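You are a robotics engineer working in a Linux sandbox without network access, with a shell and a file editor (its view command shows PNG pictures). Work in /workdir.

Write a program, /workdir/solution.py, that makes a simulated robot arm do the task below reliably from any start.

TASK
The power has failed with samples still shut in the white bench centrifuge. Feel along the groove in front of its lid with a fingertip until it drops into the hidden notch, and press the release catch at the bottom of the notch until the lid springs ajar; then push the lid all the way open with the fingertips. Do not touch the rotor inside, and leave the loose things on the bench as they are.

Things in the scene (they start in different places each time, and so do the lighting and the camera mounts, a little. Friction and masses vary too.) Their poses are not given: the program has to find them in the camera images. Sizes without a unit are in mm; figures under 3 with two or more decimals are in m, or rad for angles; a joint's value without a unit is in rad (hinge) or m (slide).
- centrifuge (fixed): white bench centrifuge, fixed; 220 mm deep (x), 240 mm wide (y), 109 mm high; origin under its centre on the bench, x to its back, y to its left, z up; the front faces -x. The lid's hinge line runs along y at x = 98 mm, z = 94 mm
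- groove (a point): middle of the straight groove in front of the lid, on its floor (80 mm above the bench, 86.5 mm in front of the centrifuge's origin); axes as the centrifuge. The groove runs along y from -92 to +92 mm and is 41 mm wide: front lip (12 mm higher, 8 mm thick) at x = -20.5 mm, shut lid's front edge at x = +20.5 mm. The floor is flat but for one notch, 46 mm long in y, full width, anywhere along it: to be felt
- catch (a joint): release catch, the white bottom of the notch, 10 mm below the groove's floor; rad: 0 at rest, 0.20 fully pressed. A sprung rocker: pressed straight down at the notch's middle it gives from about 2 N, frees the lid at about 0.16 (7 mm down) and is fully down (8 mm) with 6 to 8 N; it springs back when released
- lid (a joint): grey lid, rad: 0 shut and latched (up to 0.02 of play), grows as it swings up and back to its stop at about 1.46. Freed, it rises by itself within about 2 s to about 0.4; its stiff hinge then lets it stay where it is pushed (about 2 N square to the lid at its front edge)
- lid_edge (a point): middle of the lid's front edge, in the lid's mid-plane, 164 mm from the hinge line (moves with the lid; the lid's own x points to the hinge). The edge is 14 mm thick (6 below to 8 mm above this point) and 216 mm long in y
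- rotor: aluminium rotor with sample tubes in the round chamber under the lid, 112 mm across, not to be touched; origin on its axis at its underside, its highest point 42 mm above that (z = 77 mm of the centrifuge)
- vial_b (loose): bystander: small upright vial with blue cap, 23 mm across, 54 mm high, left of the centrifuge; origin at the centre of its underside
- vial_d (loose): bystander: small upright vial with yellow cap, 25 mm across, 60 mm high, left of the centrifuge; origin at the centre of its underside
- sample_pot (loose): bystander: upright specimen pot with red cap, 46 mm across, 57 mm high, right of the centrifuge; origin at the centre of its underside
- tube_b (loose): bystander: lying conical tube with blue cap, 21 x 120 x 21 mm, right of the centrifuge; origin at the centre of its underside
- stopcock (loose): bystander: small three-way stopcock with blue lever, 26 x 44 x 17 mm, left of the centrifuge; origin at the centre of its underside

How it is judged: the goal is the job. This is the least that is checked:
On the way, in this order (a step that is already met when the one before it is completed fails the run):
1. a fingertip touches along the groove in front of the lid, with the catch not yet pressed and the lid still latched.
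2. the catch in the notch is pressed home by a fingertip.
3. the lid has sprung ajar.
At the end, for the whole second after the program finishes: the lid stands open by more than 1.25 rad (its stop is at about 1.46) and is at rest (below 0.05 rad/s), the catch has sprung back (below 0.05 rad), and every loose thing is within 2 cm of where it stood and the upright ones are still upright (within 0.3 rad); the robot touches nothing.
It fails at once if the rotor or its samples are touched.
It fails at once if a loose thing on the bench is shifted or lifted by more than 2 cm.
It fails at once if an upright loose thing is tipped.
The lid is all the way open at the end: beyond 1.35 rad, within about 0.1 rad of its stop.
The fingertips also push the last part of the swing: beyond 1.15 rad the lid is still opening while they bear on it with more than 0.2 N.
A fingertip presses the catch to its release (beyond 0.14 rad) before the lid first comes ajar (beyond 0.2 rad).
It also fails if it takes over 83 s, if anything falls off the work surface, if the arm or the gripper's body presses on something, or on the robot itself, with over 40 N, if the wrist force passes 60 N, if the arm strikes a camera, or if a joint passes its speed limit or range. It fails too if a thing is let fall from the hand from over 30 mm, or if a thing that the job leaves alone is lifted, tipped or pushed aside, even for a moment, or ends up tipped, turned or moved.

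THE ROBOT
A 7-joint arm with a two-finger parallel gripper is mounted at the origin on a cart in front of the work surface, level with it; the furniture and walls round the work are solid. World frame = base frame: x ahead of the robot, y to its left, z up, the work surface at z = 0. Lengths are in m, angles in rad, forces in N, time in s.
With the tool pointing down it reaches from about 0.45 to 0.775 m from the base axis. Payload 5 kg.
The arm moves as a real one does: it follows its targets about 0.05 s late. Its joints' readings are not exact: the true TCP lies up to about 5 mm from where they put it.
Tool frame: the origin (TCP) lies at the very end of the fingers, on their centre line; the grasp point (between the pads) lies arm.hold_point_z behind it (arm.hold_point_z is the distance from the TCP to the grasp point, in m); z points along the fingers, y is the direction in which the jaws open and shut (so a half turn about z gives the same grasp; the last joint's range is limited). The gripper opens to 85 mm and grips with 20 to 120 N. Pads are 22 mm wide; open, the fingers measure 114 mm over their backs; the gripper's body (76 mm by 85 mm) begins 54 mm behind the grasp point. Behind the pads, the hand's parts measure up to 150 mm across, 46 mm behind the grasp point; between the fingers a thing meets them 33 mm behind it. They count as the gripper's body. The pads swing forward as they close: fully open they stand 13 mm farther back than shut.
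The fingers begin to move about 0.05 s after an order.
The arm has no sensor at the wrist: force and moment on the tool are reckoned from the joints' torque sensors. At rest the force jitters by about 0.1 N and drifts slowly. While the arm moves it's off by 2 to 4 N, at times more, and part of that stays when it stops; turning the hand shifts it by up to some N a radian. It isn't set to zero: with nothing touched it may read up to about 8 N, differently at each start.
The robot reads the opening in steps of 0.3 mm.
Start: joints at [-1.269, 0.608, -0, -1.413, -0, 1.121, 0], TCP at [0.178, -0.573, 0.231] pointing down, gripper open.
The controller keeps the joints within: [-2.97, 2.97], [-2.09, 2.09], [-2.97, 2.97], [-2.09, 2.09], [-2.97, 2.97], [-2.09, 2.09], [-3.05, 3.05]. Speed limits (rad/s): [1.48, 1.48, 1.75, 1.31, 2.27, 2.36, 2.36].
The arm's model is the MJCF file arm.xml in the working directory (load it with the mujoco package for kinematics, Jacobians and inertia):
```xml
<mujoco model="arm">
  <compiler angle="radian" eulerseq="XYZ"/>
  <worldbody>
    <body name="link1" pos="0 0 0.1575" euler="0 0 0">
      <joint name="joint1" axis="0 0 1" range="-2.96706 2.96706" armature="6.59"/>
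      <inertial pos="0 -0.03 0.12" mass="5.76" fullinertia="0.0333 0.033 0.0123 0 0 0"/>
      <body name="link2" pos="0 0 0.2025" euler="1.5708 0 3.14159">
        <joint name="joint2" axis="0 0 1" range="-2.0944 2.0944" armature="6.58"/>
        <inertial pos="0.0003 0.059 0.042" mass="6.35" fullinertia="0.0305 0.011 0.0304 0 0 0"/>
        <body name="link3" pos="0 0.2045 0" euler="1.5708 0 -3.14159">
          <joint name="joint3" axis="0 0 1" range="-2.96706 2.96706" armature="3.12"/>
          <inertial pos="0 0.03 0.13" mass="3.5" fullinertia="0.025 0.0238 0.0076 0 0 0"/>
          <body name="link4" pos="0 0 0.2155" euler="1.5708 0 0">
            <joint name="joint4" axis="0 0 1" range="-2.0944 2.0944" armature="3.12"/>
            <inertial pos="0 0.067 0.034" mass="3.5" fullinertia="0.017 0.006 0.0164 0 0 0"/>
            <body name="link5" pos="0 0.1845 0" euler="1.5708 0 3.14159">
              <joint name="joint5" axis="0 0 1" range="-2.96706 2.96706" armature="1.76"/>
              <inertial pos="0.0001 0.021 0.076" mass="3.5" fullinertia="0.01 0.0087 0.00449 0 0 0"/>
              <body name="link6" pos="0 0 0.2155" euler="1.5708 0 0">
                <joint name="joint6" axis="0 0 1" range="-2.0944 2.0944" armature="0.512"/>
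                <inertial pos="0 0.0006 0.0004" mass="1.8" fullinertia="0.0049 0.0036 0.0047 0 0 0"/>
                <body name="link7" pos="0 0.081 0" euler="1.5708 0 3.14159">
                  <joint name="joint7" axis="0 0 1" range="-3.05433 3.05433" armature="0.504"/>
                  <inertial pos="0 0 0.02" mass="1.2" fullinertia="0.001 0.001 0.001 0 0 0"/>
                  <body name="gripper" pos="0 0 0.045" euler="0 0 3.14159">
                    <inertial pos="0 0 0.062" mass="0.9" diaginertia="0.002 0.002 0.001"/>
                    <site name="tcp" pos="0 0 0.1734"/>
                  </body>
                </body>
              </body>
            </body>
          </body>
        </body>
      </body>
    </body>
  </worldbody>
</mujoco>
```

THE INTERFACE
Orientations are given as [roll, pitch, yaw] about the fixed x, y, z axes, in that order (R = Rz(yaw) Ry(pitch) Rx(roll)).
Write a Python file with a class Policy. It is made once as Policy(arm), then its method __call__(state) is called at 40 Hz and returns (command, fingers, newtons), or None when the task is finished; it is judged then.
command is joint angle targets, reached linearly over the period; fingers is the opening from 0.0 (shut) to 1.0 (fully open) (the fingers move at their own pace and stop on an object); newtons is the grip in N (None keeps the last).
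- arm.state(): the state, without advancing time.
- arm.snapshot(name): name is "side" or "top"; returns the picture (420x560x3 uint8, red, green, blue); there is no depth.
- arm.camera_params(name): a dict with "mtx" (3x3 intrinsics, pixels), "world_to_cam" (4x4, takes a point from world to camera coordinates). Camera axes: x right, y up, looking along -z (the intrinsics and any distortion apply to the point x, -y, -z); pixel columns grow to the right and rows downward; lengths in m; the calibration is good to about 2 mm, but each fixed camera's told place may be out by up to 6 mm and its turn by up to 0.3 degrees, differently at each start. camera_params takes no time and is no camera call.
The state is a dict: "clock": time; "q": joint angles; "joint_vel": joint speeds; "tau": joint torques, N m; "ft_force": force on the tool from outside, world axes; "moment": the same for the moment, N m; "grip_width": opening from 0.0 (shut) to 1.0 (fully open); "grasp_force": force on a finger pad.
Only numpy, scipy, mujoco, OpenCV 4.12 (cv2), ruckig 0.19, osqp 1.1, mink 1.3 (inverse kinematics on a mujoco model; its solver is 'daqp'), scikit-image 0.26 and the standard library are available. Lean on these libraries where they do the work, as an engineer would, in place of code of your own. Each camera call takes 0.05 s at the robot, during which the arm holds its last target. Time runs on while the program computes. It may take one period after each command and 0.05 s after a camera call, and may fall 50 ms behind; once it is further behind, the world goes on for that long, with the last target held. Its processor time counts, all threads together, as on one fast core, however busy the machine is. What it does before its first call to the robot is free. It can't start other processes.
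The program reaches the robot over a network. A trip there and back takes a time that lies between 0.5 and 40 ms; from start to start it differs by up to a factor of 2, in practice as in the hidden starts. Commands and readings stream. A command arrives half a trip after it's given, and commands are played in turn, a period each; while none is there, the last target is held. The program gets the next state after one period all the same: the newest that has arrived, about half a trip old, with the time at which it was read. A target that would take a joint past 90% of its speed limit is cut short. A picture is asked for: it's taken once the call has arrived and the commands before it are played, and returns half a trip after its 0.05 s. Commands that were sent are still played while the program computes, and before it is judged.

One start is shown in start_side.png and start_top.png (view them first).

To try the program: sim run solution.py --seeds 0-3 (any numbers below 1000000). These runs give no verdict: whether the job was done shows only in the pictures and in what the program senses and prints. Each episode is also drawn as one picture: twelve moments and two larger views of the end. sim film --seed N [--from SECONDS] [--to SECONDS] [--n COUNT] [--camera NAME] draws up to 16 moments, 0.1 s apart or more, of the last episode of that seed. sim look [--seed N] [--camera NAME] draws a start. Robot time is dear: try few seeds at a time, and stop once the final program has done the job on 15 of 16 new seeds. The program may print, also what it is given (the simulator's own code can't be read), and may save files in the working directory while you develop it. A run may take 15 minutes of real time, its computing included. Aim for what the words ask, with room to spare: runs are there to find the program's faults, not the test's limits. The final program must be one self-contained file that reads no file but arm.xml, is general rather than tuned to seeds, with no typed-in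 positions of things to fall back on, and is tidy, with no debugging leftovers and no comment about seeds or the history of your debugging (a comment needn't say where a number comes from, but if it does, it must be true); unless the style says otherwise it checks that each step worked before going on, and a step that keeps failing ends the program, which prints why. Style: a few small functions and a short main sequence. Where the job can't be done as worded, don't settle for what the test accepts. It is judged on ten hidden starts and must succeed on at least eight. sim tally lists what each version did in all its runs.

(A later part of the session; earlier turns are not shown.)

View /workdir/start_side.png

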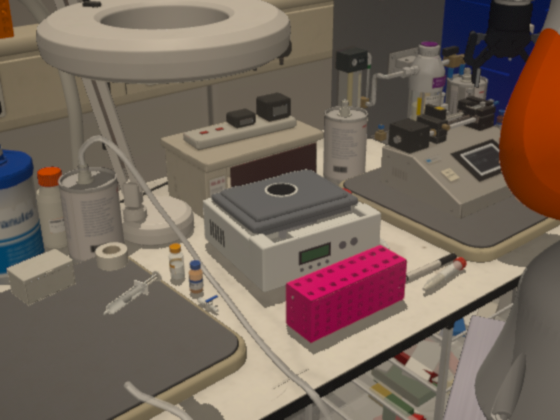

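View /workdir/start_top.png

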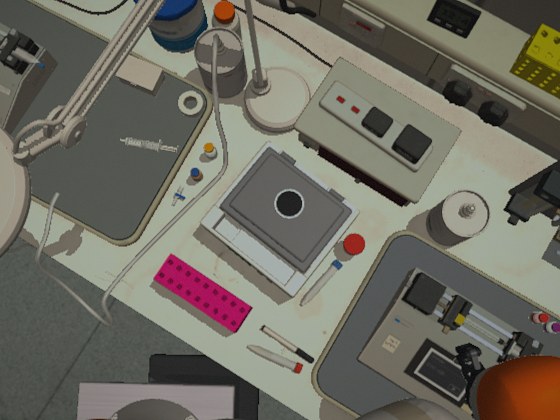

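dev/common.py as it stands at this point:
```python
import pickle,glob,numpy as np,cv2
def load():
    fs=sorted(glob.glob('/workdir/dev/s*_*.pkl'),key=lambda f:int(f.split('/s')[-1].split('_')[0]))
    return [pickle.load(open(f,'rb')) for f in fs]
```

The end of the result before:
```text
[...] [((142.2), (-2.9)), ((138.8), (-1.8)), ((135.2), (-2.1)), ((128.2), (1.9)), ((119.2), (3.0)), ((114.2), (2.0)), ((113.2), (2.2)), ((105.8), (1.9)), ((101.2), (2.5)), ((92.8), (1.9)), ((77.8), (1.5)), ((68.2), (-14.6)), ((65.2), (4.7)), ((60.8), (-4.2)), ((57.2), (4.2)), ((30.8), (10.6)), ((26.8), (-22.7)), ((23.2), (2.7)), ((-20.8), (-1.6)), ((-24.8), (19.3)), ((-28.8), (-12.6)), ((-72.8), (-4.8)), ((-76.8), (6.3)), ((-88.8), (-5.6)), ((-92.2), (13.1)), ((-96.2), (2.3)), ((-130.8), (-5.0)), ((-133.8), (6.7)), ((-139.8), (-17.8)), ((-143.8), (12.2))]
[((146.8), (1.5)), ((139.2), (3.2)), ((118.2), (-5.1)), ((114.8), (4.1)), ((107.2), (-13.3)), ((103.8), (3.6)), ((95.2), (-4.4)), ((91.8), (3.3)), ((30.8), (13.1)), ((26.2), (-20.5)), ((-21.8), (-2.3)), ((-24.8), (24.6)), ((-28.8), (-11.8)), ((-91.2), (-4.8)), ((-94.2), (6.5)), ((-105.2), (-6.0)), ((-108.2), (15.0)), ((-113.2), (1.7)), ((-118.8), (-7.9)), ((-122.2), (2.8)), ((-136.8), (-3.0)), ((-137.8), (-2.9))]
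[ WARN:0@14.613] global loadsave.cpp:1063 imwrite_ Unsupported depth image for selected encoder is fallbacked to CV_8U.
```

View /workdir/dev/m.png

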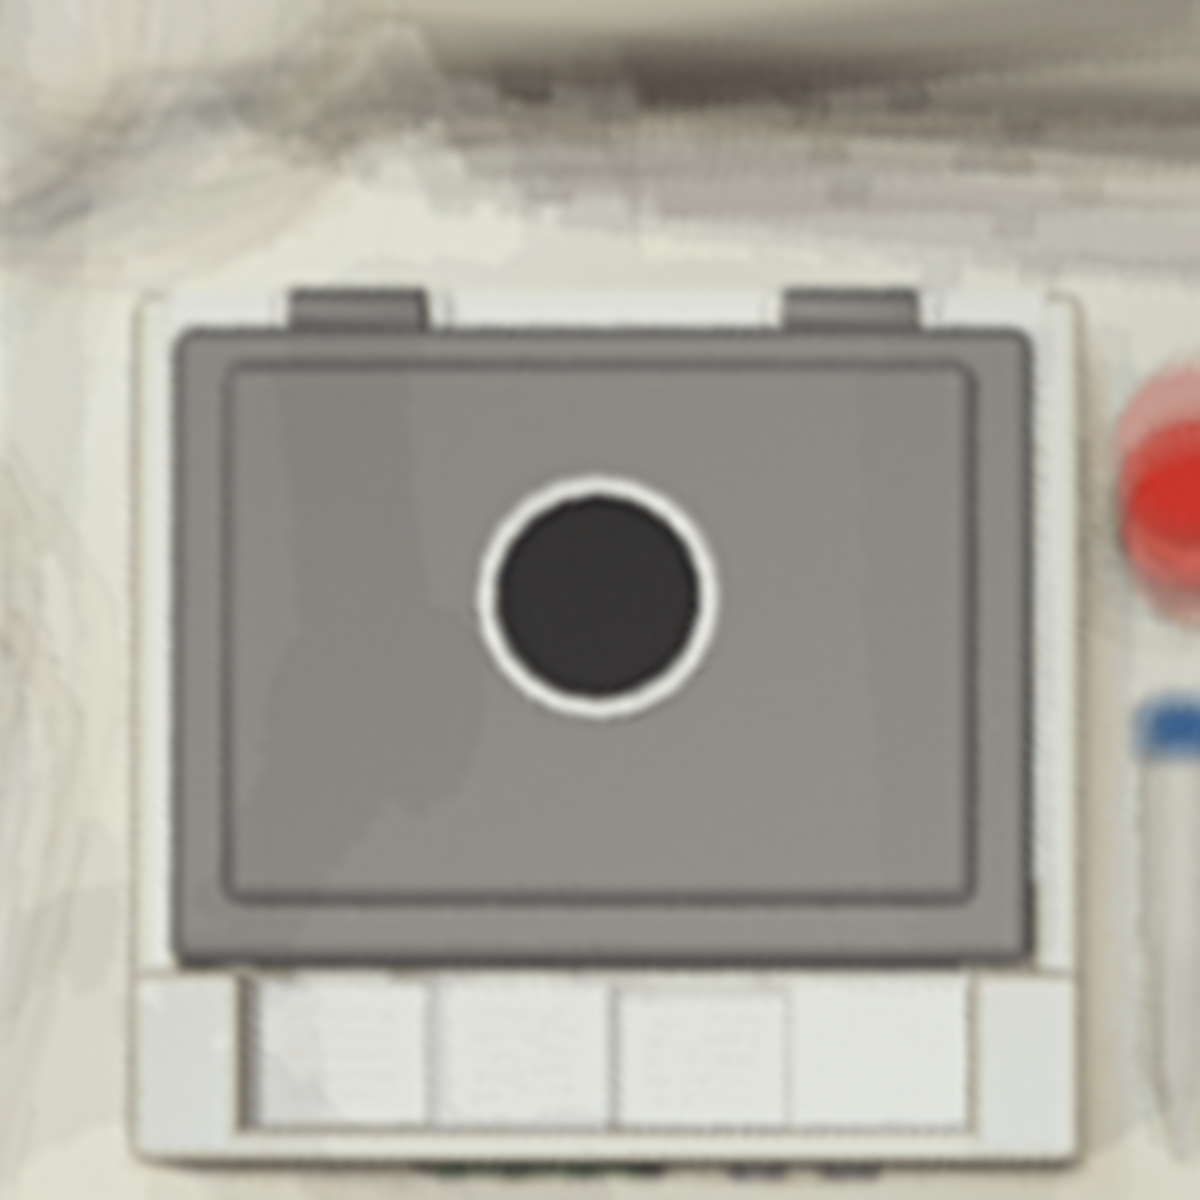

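```bash
cd /workdir; cat > dev/base.py <<'E'
import cv2, mink, mujoco, numpy as np, ruckig
from scipy.spatial.transform import Rotation, Slerp
DT=.025
def project(cam,P):
    c=(P@cam['world_to_cam'][:3,:3].T+cam['world_to_cam'][:3,3])*[1,-1,-1]
    u=c@cam['mtx'].T
    return u[...,:2]/u[...,2:]
def sample(img,cam,P):
    u=project(cam,P).astype(np.float32)
    return cv2.remap(img,u[...,0],u[...,1],cv2.INTER_CUBIC)
def locate(img,cam):
    g=np.log(img.mean(2).astype(np.float32)+8)
    X,Y=np.meshgrid(np.arange(.3,.8,.001),np.arange(-.5,.1,.001),indexing='ij')
    R=sample(g,cam,np.dstack([X,Y,0*X+.109]))
    r=np.hypot(*np.mgrid[-36:37,-36:37])
    T=np.where(r<25,0,np.where(r<30,1,.6)).astype(np.float32)
    M=cv2.matchTemplate(R,T,cv2.TM_CCOEFF_NORMED)
    i,j=np.unravel_index(M.argmax(),M.shape)
    c=np.array((X[i+36,j+36],Y[i+36,j+36]))
    best=[]
    for a in np.radians(np.arange(-60,0,.5)):
        ex=np.array([np.cos(a),np.sin(a),0]);ey=np.array([-ex[1],ex[0],0])
        U,V=np.meshgrid(np.arange(-.1,.1,.002),np.arange(-.13,.13,.001),indexing='ij')
        R=sample(img.mean(2).astype(np.float32),cam,np.r_[c,.102]+U[...,None]*ex+V[...,None]*ey)
        best.append(((np.diff(R.mean(0))**2).sum()+(np.diff(R.mean(1))**2).sum()/2,a))
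    a=max(best)[1]
    R=Rotation.from_euler('z',a).as_matrix()
    return np.r_[c,0]-R[:,0]*.024,R
class Policy:
    def __init__(s,arm):
        s.arm=arm
        s.m=mujoco.MjModel.from_xml_path('arm.xml')
        s.cfg=mink.Configuration(s.m); s.d=mujoco.MjData(s.m)
        s.task=mink.FrameTask('tcp','site',1.,.5)
        s.post=mink.PostureTask(s.m,[0,0,1e-3,0,0,0,0]);s.post.set_target(np.zeros(7))
        s.lim=[mink.ConfigurationLimit(s.m,min_distance_from_limits=.02)]
        s.g=s.main(); s.log=[]; s.tag=0
    def fk(s,q):
        s.d.qpos[:]=q; mujoco.mj_kinematics(s.m,s.d)
        return s.Rc.T@(s.d.site_xpos[0]-s.o), s.Rc.T@s.d.site_xmat[0].reshape(3,3)
    def step(s,p,R=None):
        s.p=np.array(p,float)
        if R is not None: s.R=R
        s.task.set_target(mink.SE3.from_rotation_and_translation(mink.SO3.from_matrix(s.Rc@s.R),s.o+s.Rc@s.p))
        for _ in range(2):
            s.cfg.integrate_inplace(mink.solve_ik(s.cfg,[s.task,s.post],DT,'daqp',1e-8,limits=s.lim),DT)
        s.log.append(np.r_[s.st['clock'],s.tag,s.p,s.fk(s.st['q'])[0],s.F(),s.st['q'],s.cfg.q,s.st['tau'],s.st['joint_vel'],s.Rc.T@s.st['moment']])
        yield s.cfg.q
    def F(s): return s.Rc.T@s.st['ft_force']
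    def move(s,p,T,R=None):
        p0=s.p;sl=Slerp([0,1],Rotation.from_matrix([s.R,s.R if R is None else R]))
        for u in np.linspace(0,1,int(T/DT)+1)[1:]:
            u=min(1,u**3*(10-15*u+6*u*u))
            yield from s.step(p0+(np.array(p)-p0)*u,sl(u).as_matrix())
    def wait(s,T):
        for _ in range(int(T/DT)): yield from s.step(s.p)
    def lin(s,v,T,thr=99):
        v=np.array(v);u=v/np.linalg.norm(v);f0=s.F()
        for _ in range(int(T/DT)):
            if -(s.F()-f0)@u>thr: return True
            yield from s.step(s.p+v*DT)
    def setup(s):
        s.o,s.Rc=locate(s.arm.snapshot('top'),s.arm.camera_params('top'))
        s.cfg.update(s.st['q']); s.p,s.R=s.fk(s.st['q'])
    def __call__(s,st):
        s.st=st
        q=next(s.g,None)
        if q is None:
            np.save('/workdir/dev/log.npy',s.log); return None
        return q,0.,40.
E
cat dev/base.py > dev/e1.py; cat >> dev/e1.py <<'E'
    def main(s):
        s.setup(); print(s.o,s.p,s.R)
        yield from s.wait(.3)
        Rd=np.diag([-1.,1,-1]) if s.R[1,1]>0 else np.diag([1.,-1,-1])
        yield from s.move(s.p+[0,0,.04],.8)
        yield from s.move([-.1,-.1,.25],2.5,Rd)
        yield from s.move([-.1,-.1,.125],1.5)
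        yield from s.wait(.5)
        s.tag=1
        yield from s.lin([0,.02,0],3)
        yield from s.wait(.5)
        yield from s.lin([0,-.02,0],3)
        yield from s.wait(.5)
        yield from s.lin([0,0,-.01],1.5)
        yield from s.wait(.5)
        yield from s.lin([0,0,.005],1)
        yield from s.wait(.5)
        s.tag=2
        print((yield from s.lin([0,0,-.006],6,10)),s.p)
        yield from s.wait(.7)
        cv2.imwrite('/workdir/dev/a.png',np.hstack([s.arm.snapshot(n)[...,::-1] for n in('top','side')]))
        yield from s.lin([0,0,.001],2)
        yield from s.lin([0,0,.005],.6)
        yield from s.wait(.5)
        s.tag=3
        print((yield from s.lin([.008,0,0],5,10)),s.p)
        yield from s.wait(.7)
        yield from s.lin([-.005,0,0],1)
        yield from s.wait(.5)
E
cat > dev/plot.py <<'E'
import numpy as np,cv2,sys
def plot(t,rows,fn,W=1800,H=190):
    im=np.full((H*len(rows),W,3),255,np.uint8)
    for k,(name,ys) in enumerate(rows):
        ys=np.atleast_2d(ys);lo,hi=ys.min(),ys.max()+1e-9
        X=lambda t_:(60+(t_-t[0])/(t[-1]-t[0])*(W-70))
        Y=lambda y:(k*H+H-12-(y-lo)/(hi-lo)*(H-24))
        for s in range(int(t[0])+1,int(t[-1])+1):
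            cv2.line(im,(int(X(s)),k*H),(int(X(s)),k*H+H),(230,)*3);cv2.putText(im,str(s),(int(X(s)),k*H+H-2),0,.35,(0,0,0))
        for y in np.linspace(lo,hi,5):
            cv2.line(im,(60,int(Y(y))),(W,int(Y(y))),(220,)*3);cv2.putText(im,'%.1f'%y,(2,int(Y(y))+4),0,.4,(0,0,0))
        for y,c in zip(ys,[(0,0,220),(0,150,0),(220,0,0),(0,150,200),(150,0,150),(0,0,0),(150,150,0)]):
            cv2.polylines(im,[np.c_[X(t),Y(y)].astype(np.int32)],0,c,1,cv2.LINE_AA)
        cv2.putText(im,name,(70,k*H+14),0,.5,(0,0,0))
    cv2.imwrite(fn,im)
if __name__=='__main__':
    L=np.load(sys.argv[1]);L=L[(L[:,0]>float(sys.argv[2]))&(L[:,0]<float(sys.argv[3]))]
    plot(L[:,0],[('xyz'[i],L[:,[2+i,5+i]].T*1e3) for i in range(3)]+[('err',(L[:,2:5]-L[:,5:8]).T.clip(-.003,.003)*1e3)]+[('F'+'xyz'[i],L[:,8+i]) for i in range(3)],'/workdir/dev/p.png')
E
sim run dev/e1.py --seeds 1-1; python dev/plot.py dev/log.npy 6 99
```

View /workdir/dev/p.png

View /workdir/dev/a.png

```text
seed 1: ran (32.25 s, 0.68 s of it while the program computed)
  peaks (forces smoothed over 0.04 s; joint_speed as a share of its limit): {'wrist_N': 22.06, 'joint_speed': 0.29}
  printed:
    [ 0.50242894 -0.27047909  0.        ] [-0.15873289 -0.41385848  0.23131825] [[ 6.85715060e-01 -7.27870082e-01 -6.75145809e-06]
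     [-7.27870082e-01 -6.85715060e-01  1.08900622e-05]
     [-1.25561270e-05 -2.55329531e-06 -1.00000000e+00]]
    True [-0.1    -0.1     0.0892]
    True [-0.0698   -0.1       0.094075]
seed 1 drawn, picture: /workdir/pics/film_13_1.png
1 run
```

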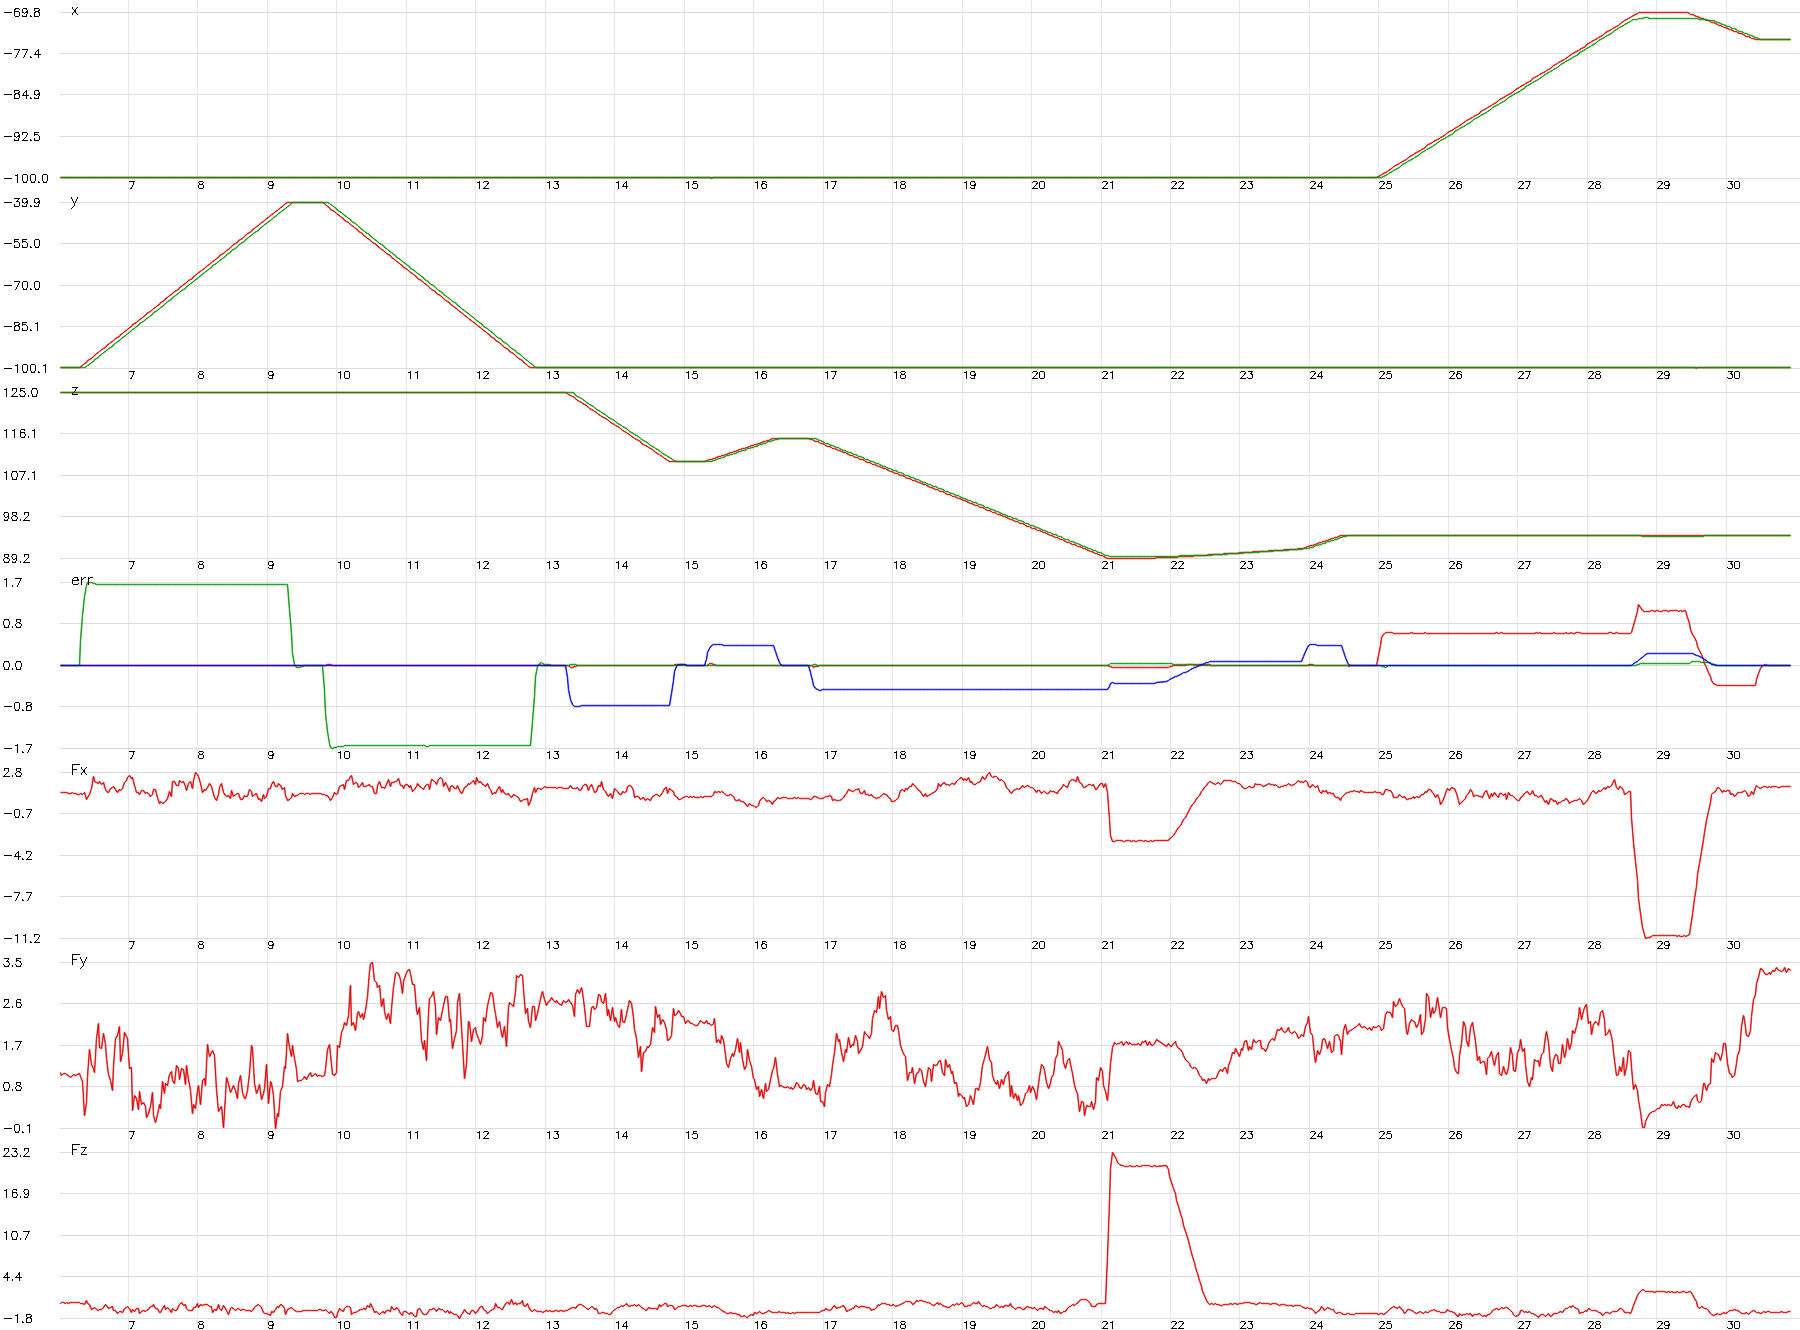

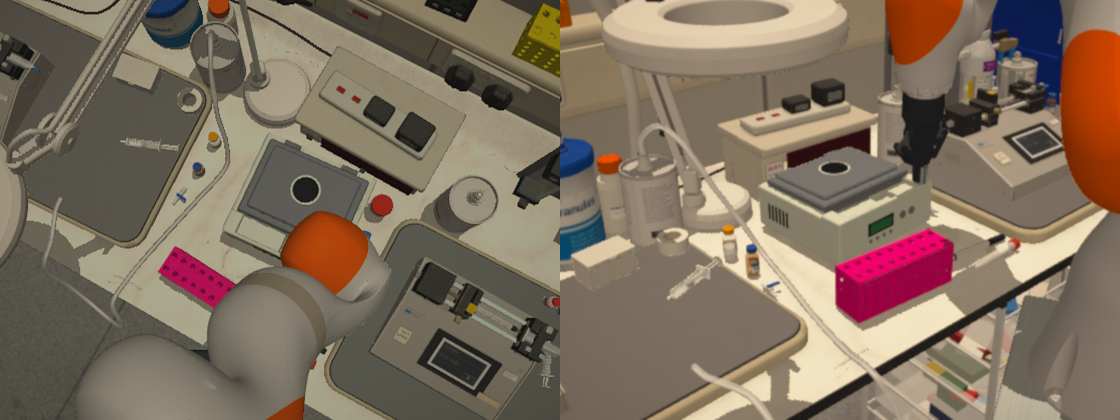

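```bash
cd /workdir/dev; python -c "
from common import *
D=load();d=D[1]
cv2.imwrite('m.png',np.hstack([cv2.resize(d['top'][0][150:420,330:560,::-1],None,fx=4,fy=4,interpolation=cv2.INTER_CUBIC),cv2.resize(d['side'][0][0:270,300:560,::-1],None,fx=4,fy=4,interpolation=cv2.INTER_CUBIC)]))"
cd ..; cat dev/base.py > dev/k.py; cat >> dev/k.py <<'E'
    def main(s): yield
def pose(th,sg):
    n=np.array([np.sin(th),0,np.cos(th)]);e=np.array([np.cos(th),0,-np.sin(th)])
    az=np.interp(th,[.5,1.2],[1.15,.75])
    d=np.array([np.cos(az),np.sin(az),-1])/2**.5
    j=np.cross(d,n);j/=np.linalg.norm(j);m=np.cross(j,d)
    c=np.array([.098,-.108,.094])-.164*e-.006*n
    return c+.02*d-.011*m-max(0,d@n)*.02*n,np.c_[sg*m,sg*j,d]
for r,pa,yaw in[(.535,-29,-41),(.535,-25,-24),(.58,-25,-41),(.58,-31,-24),(.53,-24,-42)]:
  for sg in(1,):
    s=Policy(None);s.st=dict(clock=0,q=np.array([-1.269,0.608,0,-1.413,0,1.121,0]),ft_force=np.zeros(3),tau=np.zeros(7),joint_vel=np.zeros(7),moment=np.zeros(3))
    s.o=r*np.array([np.cos(np.radians(pa)),np.sin(np.radians(pa)),0]);s.Rc=Rotation.from_euler('z',yaw,degrees=True).as_matrix()
    s.cfg.update(s.st['q']); s.p,s.R=s.fk(s.st['q'])
    def run(g):
        Q=[];E=[]
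        for q in g: Q.append(q);E.append(np.linalg.norm(s.fk(q)[0]-s.p))
        return np.array(Q),max(E)
    print(r,pa,yaw)
    p,R=pose(.3,sg)
    for a in [([-.1,-.1,.12],3,np.diag([1.,-1,-1])),([-.09,-.1,.06],1),([-.09,.08,.06],2),([-.1,.08,.19],1),([-.1,-.15,.19],1),(p-.045*R[:,2],2,R),(p,1)]+[(pose(t,sg)[0],.5,pose(t,sg)[1]) for t in(.5,.8,1.1,1.5)]:
        Q,E=run(s.move(*a));print(np.round(a[0],3),Q[-1].round(2),'q4',Q[:,3].min().round(2),'err',round(E*1e3,1))
E
python dev/k.py
```

View /workdir/dev/m.png

```text
0.535 -29 -41
[-0.1  -0.1   0.12] [-0.69  0.45  0.   -2.05 -0.    0.65  0.03] q4 -2.05 err 0.0
[-0.09 -0.1   0.06] [-0.69  0.6   0.   -2.03 -0.    0.52  0.03] q4 -2.05 err 0.0
[-0.09  0.08  0.06] [-0.3   0.65 -0.   -1.91 -0.    0.58  0.42] q4 -2.03 err 0.0
[-0.1   0.08  0.19] [-0.29  0.39  0.   -1.89 -0.    0.87  0.42] q4 -1.91 err 0.0
[-0.1  -0.15  0.19] [-0.81  0.31 -0.   -2.   -0.    0.83 -0.09] q4 -2.0 err 0.0
[-0.074 -0.129  0.147] [-1.24  0.58  0.   -2.07  1.05  0.94 -2.18] q4 -2.07 err 16.8
[-0.061 -0.1    0.115] [-1.17  0.66  0.   -2.07  1.16  0.88 -2.25] q4 -2.07 err 0.0
[-0.051 -0.099  0.146] [-1.15  0.59 -0.   -2.05  1.11  0.91 -1.96] q4 -2.07 err 0.0
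[-0.022 -0.098  0.187] [-1.12  0.48 -0.   -2.07  1.19  0.84 -1.67] q4 -2.07 err 0.0
[ 0.017 -0.097  0.216] [-1.05  0.42 -0.   -2.06  1.26  0.74 -1.46] q4 -2.07 err 0.0
[ 0.072 -0.096  0.237] [-1.    0.45 -0.   -1.93  1.21  0.71 -1.11] q4 -2.06 err 0.0
0.535 -25 -24
[-0.1  -0.1   0.12] [-0.67  0.49  0.   -1.97 -0.    0.68 -0.25] q4 -1.97 err 0.0
[-0.09 -0.1   0.06] [-0.66  0.63 -0.   -1.96 -0.    0.55 -0.24] q4 -1.97 err 0.0
[-0.09  0.08  0.06] [-0.26  0.62 -0.   -1.98 -0.    0.54  0.16] q4 -2.0 err 0.0
[-0.1   0.08  0.19] [-0.26  0.34  0.   -1.95 -0.    0.84  0.16] q4 -1.98 err 0.0
[-0.1  -0.15  0.19] [-0.77  0.39 -0.   -1.89 -0.    0.87 -0.35] q4 -1.97 err 0.0
[-0.074 -0.129  0.147] [-1.14  0.69  0.   -1.83  0.86  1.1  -2.13] q4 -1.96 err 0.0
[-0.061 -0.1    0.115] [-1.08  0.74  0.   -1.85  0.93  1.03 -2.17] q4 -1.85 err 0.0
[-0.051 -0.099  0.146] [-1.07  0.69 -0.   -1.83  0.91  1.07 -1.92] q4 -1.85 err 0.0
[-0.022 -0.098  0.187] [-1.04  0.59 -0.   -1.87  0.99  1.01 -1.64] q4 -1.87 err 0.0
[ 0.017 -0.097  0.216] [-0.99  0.53 -0.   -1.87  1.07  0.91 -1.44] q4 -1.87 err 0.0
[ 0.072 -0.096  0.237] [-0.92  0.55 -0.   -1.76  1.06  0.88 -1.11] q4 -1.87 err 0.0
0.58 -25 -41
[-0.1  -0.1   0.12] [-0.59  0.51  0.   -1.94 -0.    0.7   0.13] q4 -1.94 err 0.0
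[-0.09 -0.1   0.06] [-0.59  0.65  0.   -1.92 -0.    0.58  0.13] q4 -1.94 err 0.0
[-0.09  0.08  0.06] [-0.24  0.73 -0.   -1.75 -0.    0.66  0.47] q4 -1.92 err 0.0
[-0.1   0.08  0.19] [-0.23  0.49  0.   -1.73 -0.    0.92  0.48] q4 -1.76 err 0.0
[-0.1  -0.15  0.19] [-0.69  0.38 -0.   -1.91 -0.    0.86  0.02] q4 -1.91 err 0.0
[-0.074 -0.129  0.147] [-1.1   0.59  0.   -2.04  1.14  0.89 -2.13] q4 -2.07 err 4.2
[-0.061 -0.1    0.115] [-1.03  0.67  0.   -2.03  1.25  0.83 -2.19] q4 -2.04 err 0.0
[-0.051 -0.099  0.146] [-1.02  0.61 -0.   -2.01  1.19  0.86 -1.9 ] q4 -2.03 err 0.0
[-0.022 -0.098  0.187] [-0.98  0.51 -0.   -2.03  1.26  0.78 -1.61] q4 -2.03 err 0.0
[ 0.017 -0.097  0.216] [-0.92  0.45 -0.   -2.    1.31  0.67 -1.39] q4 -2.03 err 0.0
[ 0.072 -0.096  0.237] [-0.88  0.49 -0.   -1.86  1.23  0.64 -1.02] q4 -2.0 err 0.0
0.58 -31 -24
[-0.1  -0.1   0.12] [-0.76  0.58  0.   -1.8  -0.    0.76 -0.34] q4 -1.8 err 0.0
[-0.09 -0.1   0.06] [-0.76  0.71 -0.   -1.78 -0.    0.65 -0.34] q4 -1.8 err 0.0
[-0.09  0.08  0.06] [-0.4   0.67 -0.   -1.87 -0.    0.6   0.02] q4 -1.87 err 0.0
[-0.1   0.08  0.19] [-0.4   0.41  0.   -1.85 -0.    0.88  0.02] q4 -1.88 err 0.0
[-0.1  -0.15  0.19] [-0.85  0.5  -0.   -1.7  -0.    0.93 -0.43] q4 -1.85 err 0.0
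[-0.074 -0.129  0.147] [-1.18  0.8   0.   -1.6   0.8   1.2  -2.05] q4 -1.76 err 0.0
[-0.061 -0.1    0.115] [-1.12  0.84  0.   -1.63  0.85  1.13 -2.08] q4 -1.63 err 0.0
[-0.051 -0.099  0.146] [-1.11  0.8  -0.   -1.61  0.84  1.16 -1.83] q4 -1.63 err 0.0
[-0.022 -0.098  0.187] [-1.09  0.7  -0.   -1.65  0.92  1.09 -1.56] q4 -1.65 err 0.0
[ 0.017 -0.097  0.216] [-1.04  0.64 -0.   -1.66  0.99  0.99 -1.36] q4 -1.66 err 0.0
[ 0.072 -0.096  0.237] [-0.98  0.67 -0.   -1.54  0.98  0.97 -1.04] q4 -1.66 err 0.0
0.53 -24 -42
[-0.1  -0.1   0.12] [-0.58  0.43 -0.   -2.07  0.    0.64  0.16] q4 -2.07 err 3.0
[-0.09 -0.1   0.06] [-0.58  0.58  0.   -2.07 -0.    0.49  0.15] q4 -2.07 err 3.0
[-0.09  0.08  0.06] [-0.2   0.66 -0.   -1.89 -0.    0.59  0.53] q4 -2.07 err 0.0
[-0.1   0.08  0.19] [-0.19  0.4   0.   -1.86 -0.    0.87  0.54] q4 -1.89 err 0.0
[-0.1  -0.15  0.19] [-0.7   0.27 -0.   -2.05 -0.    0.81  0.03] q4 -2.05 err 0.0
[-0.074 -0.129  0.147] [-1.15  0.58 -0.02 -2.07  1.1   0.93 -2.14] q4 -2.07 err 42.4
[-0.061 -0.1    0.115] [-1.07  0.66 -0.01 -2.07  1.22  0.86 -2.22] q4 -2.07 err 28.7
[-0.051 -0.099  0.146] [-1.06  0.58 -0.01 -2.07  1.17  0.88 -1.94] q4 -2.07 err 27.0
[-0.022 -0.098  0.187] [-1.01  0.47 -0.01 -2.07  1.22  0.82 -1.61] q4 -2.07 err 25.9
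[ 0.017 -0.097  0.216] [-0.95  0.4  -0.01 -2.07  1.29  0.7  -1.4 ] q4 -2.07 err 25.9
[ 0.072 -0.096  0.237] [-0.91  0.4  -0.   -2.02  1.3   0.63 -1.13] q4 -2.07 err 20.3
```

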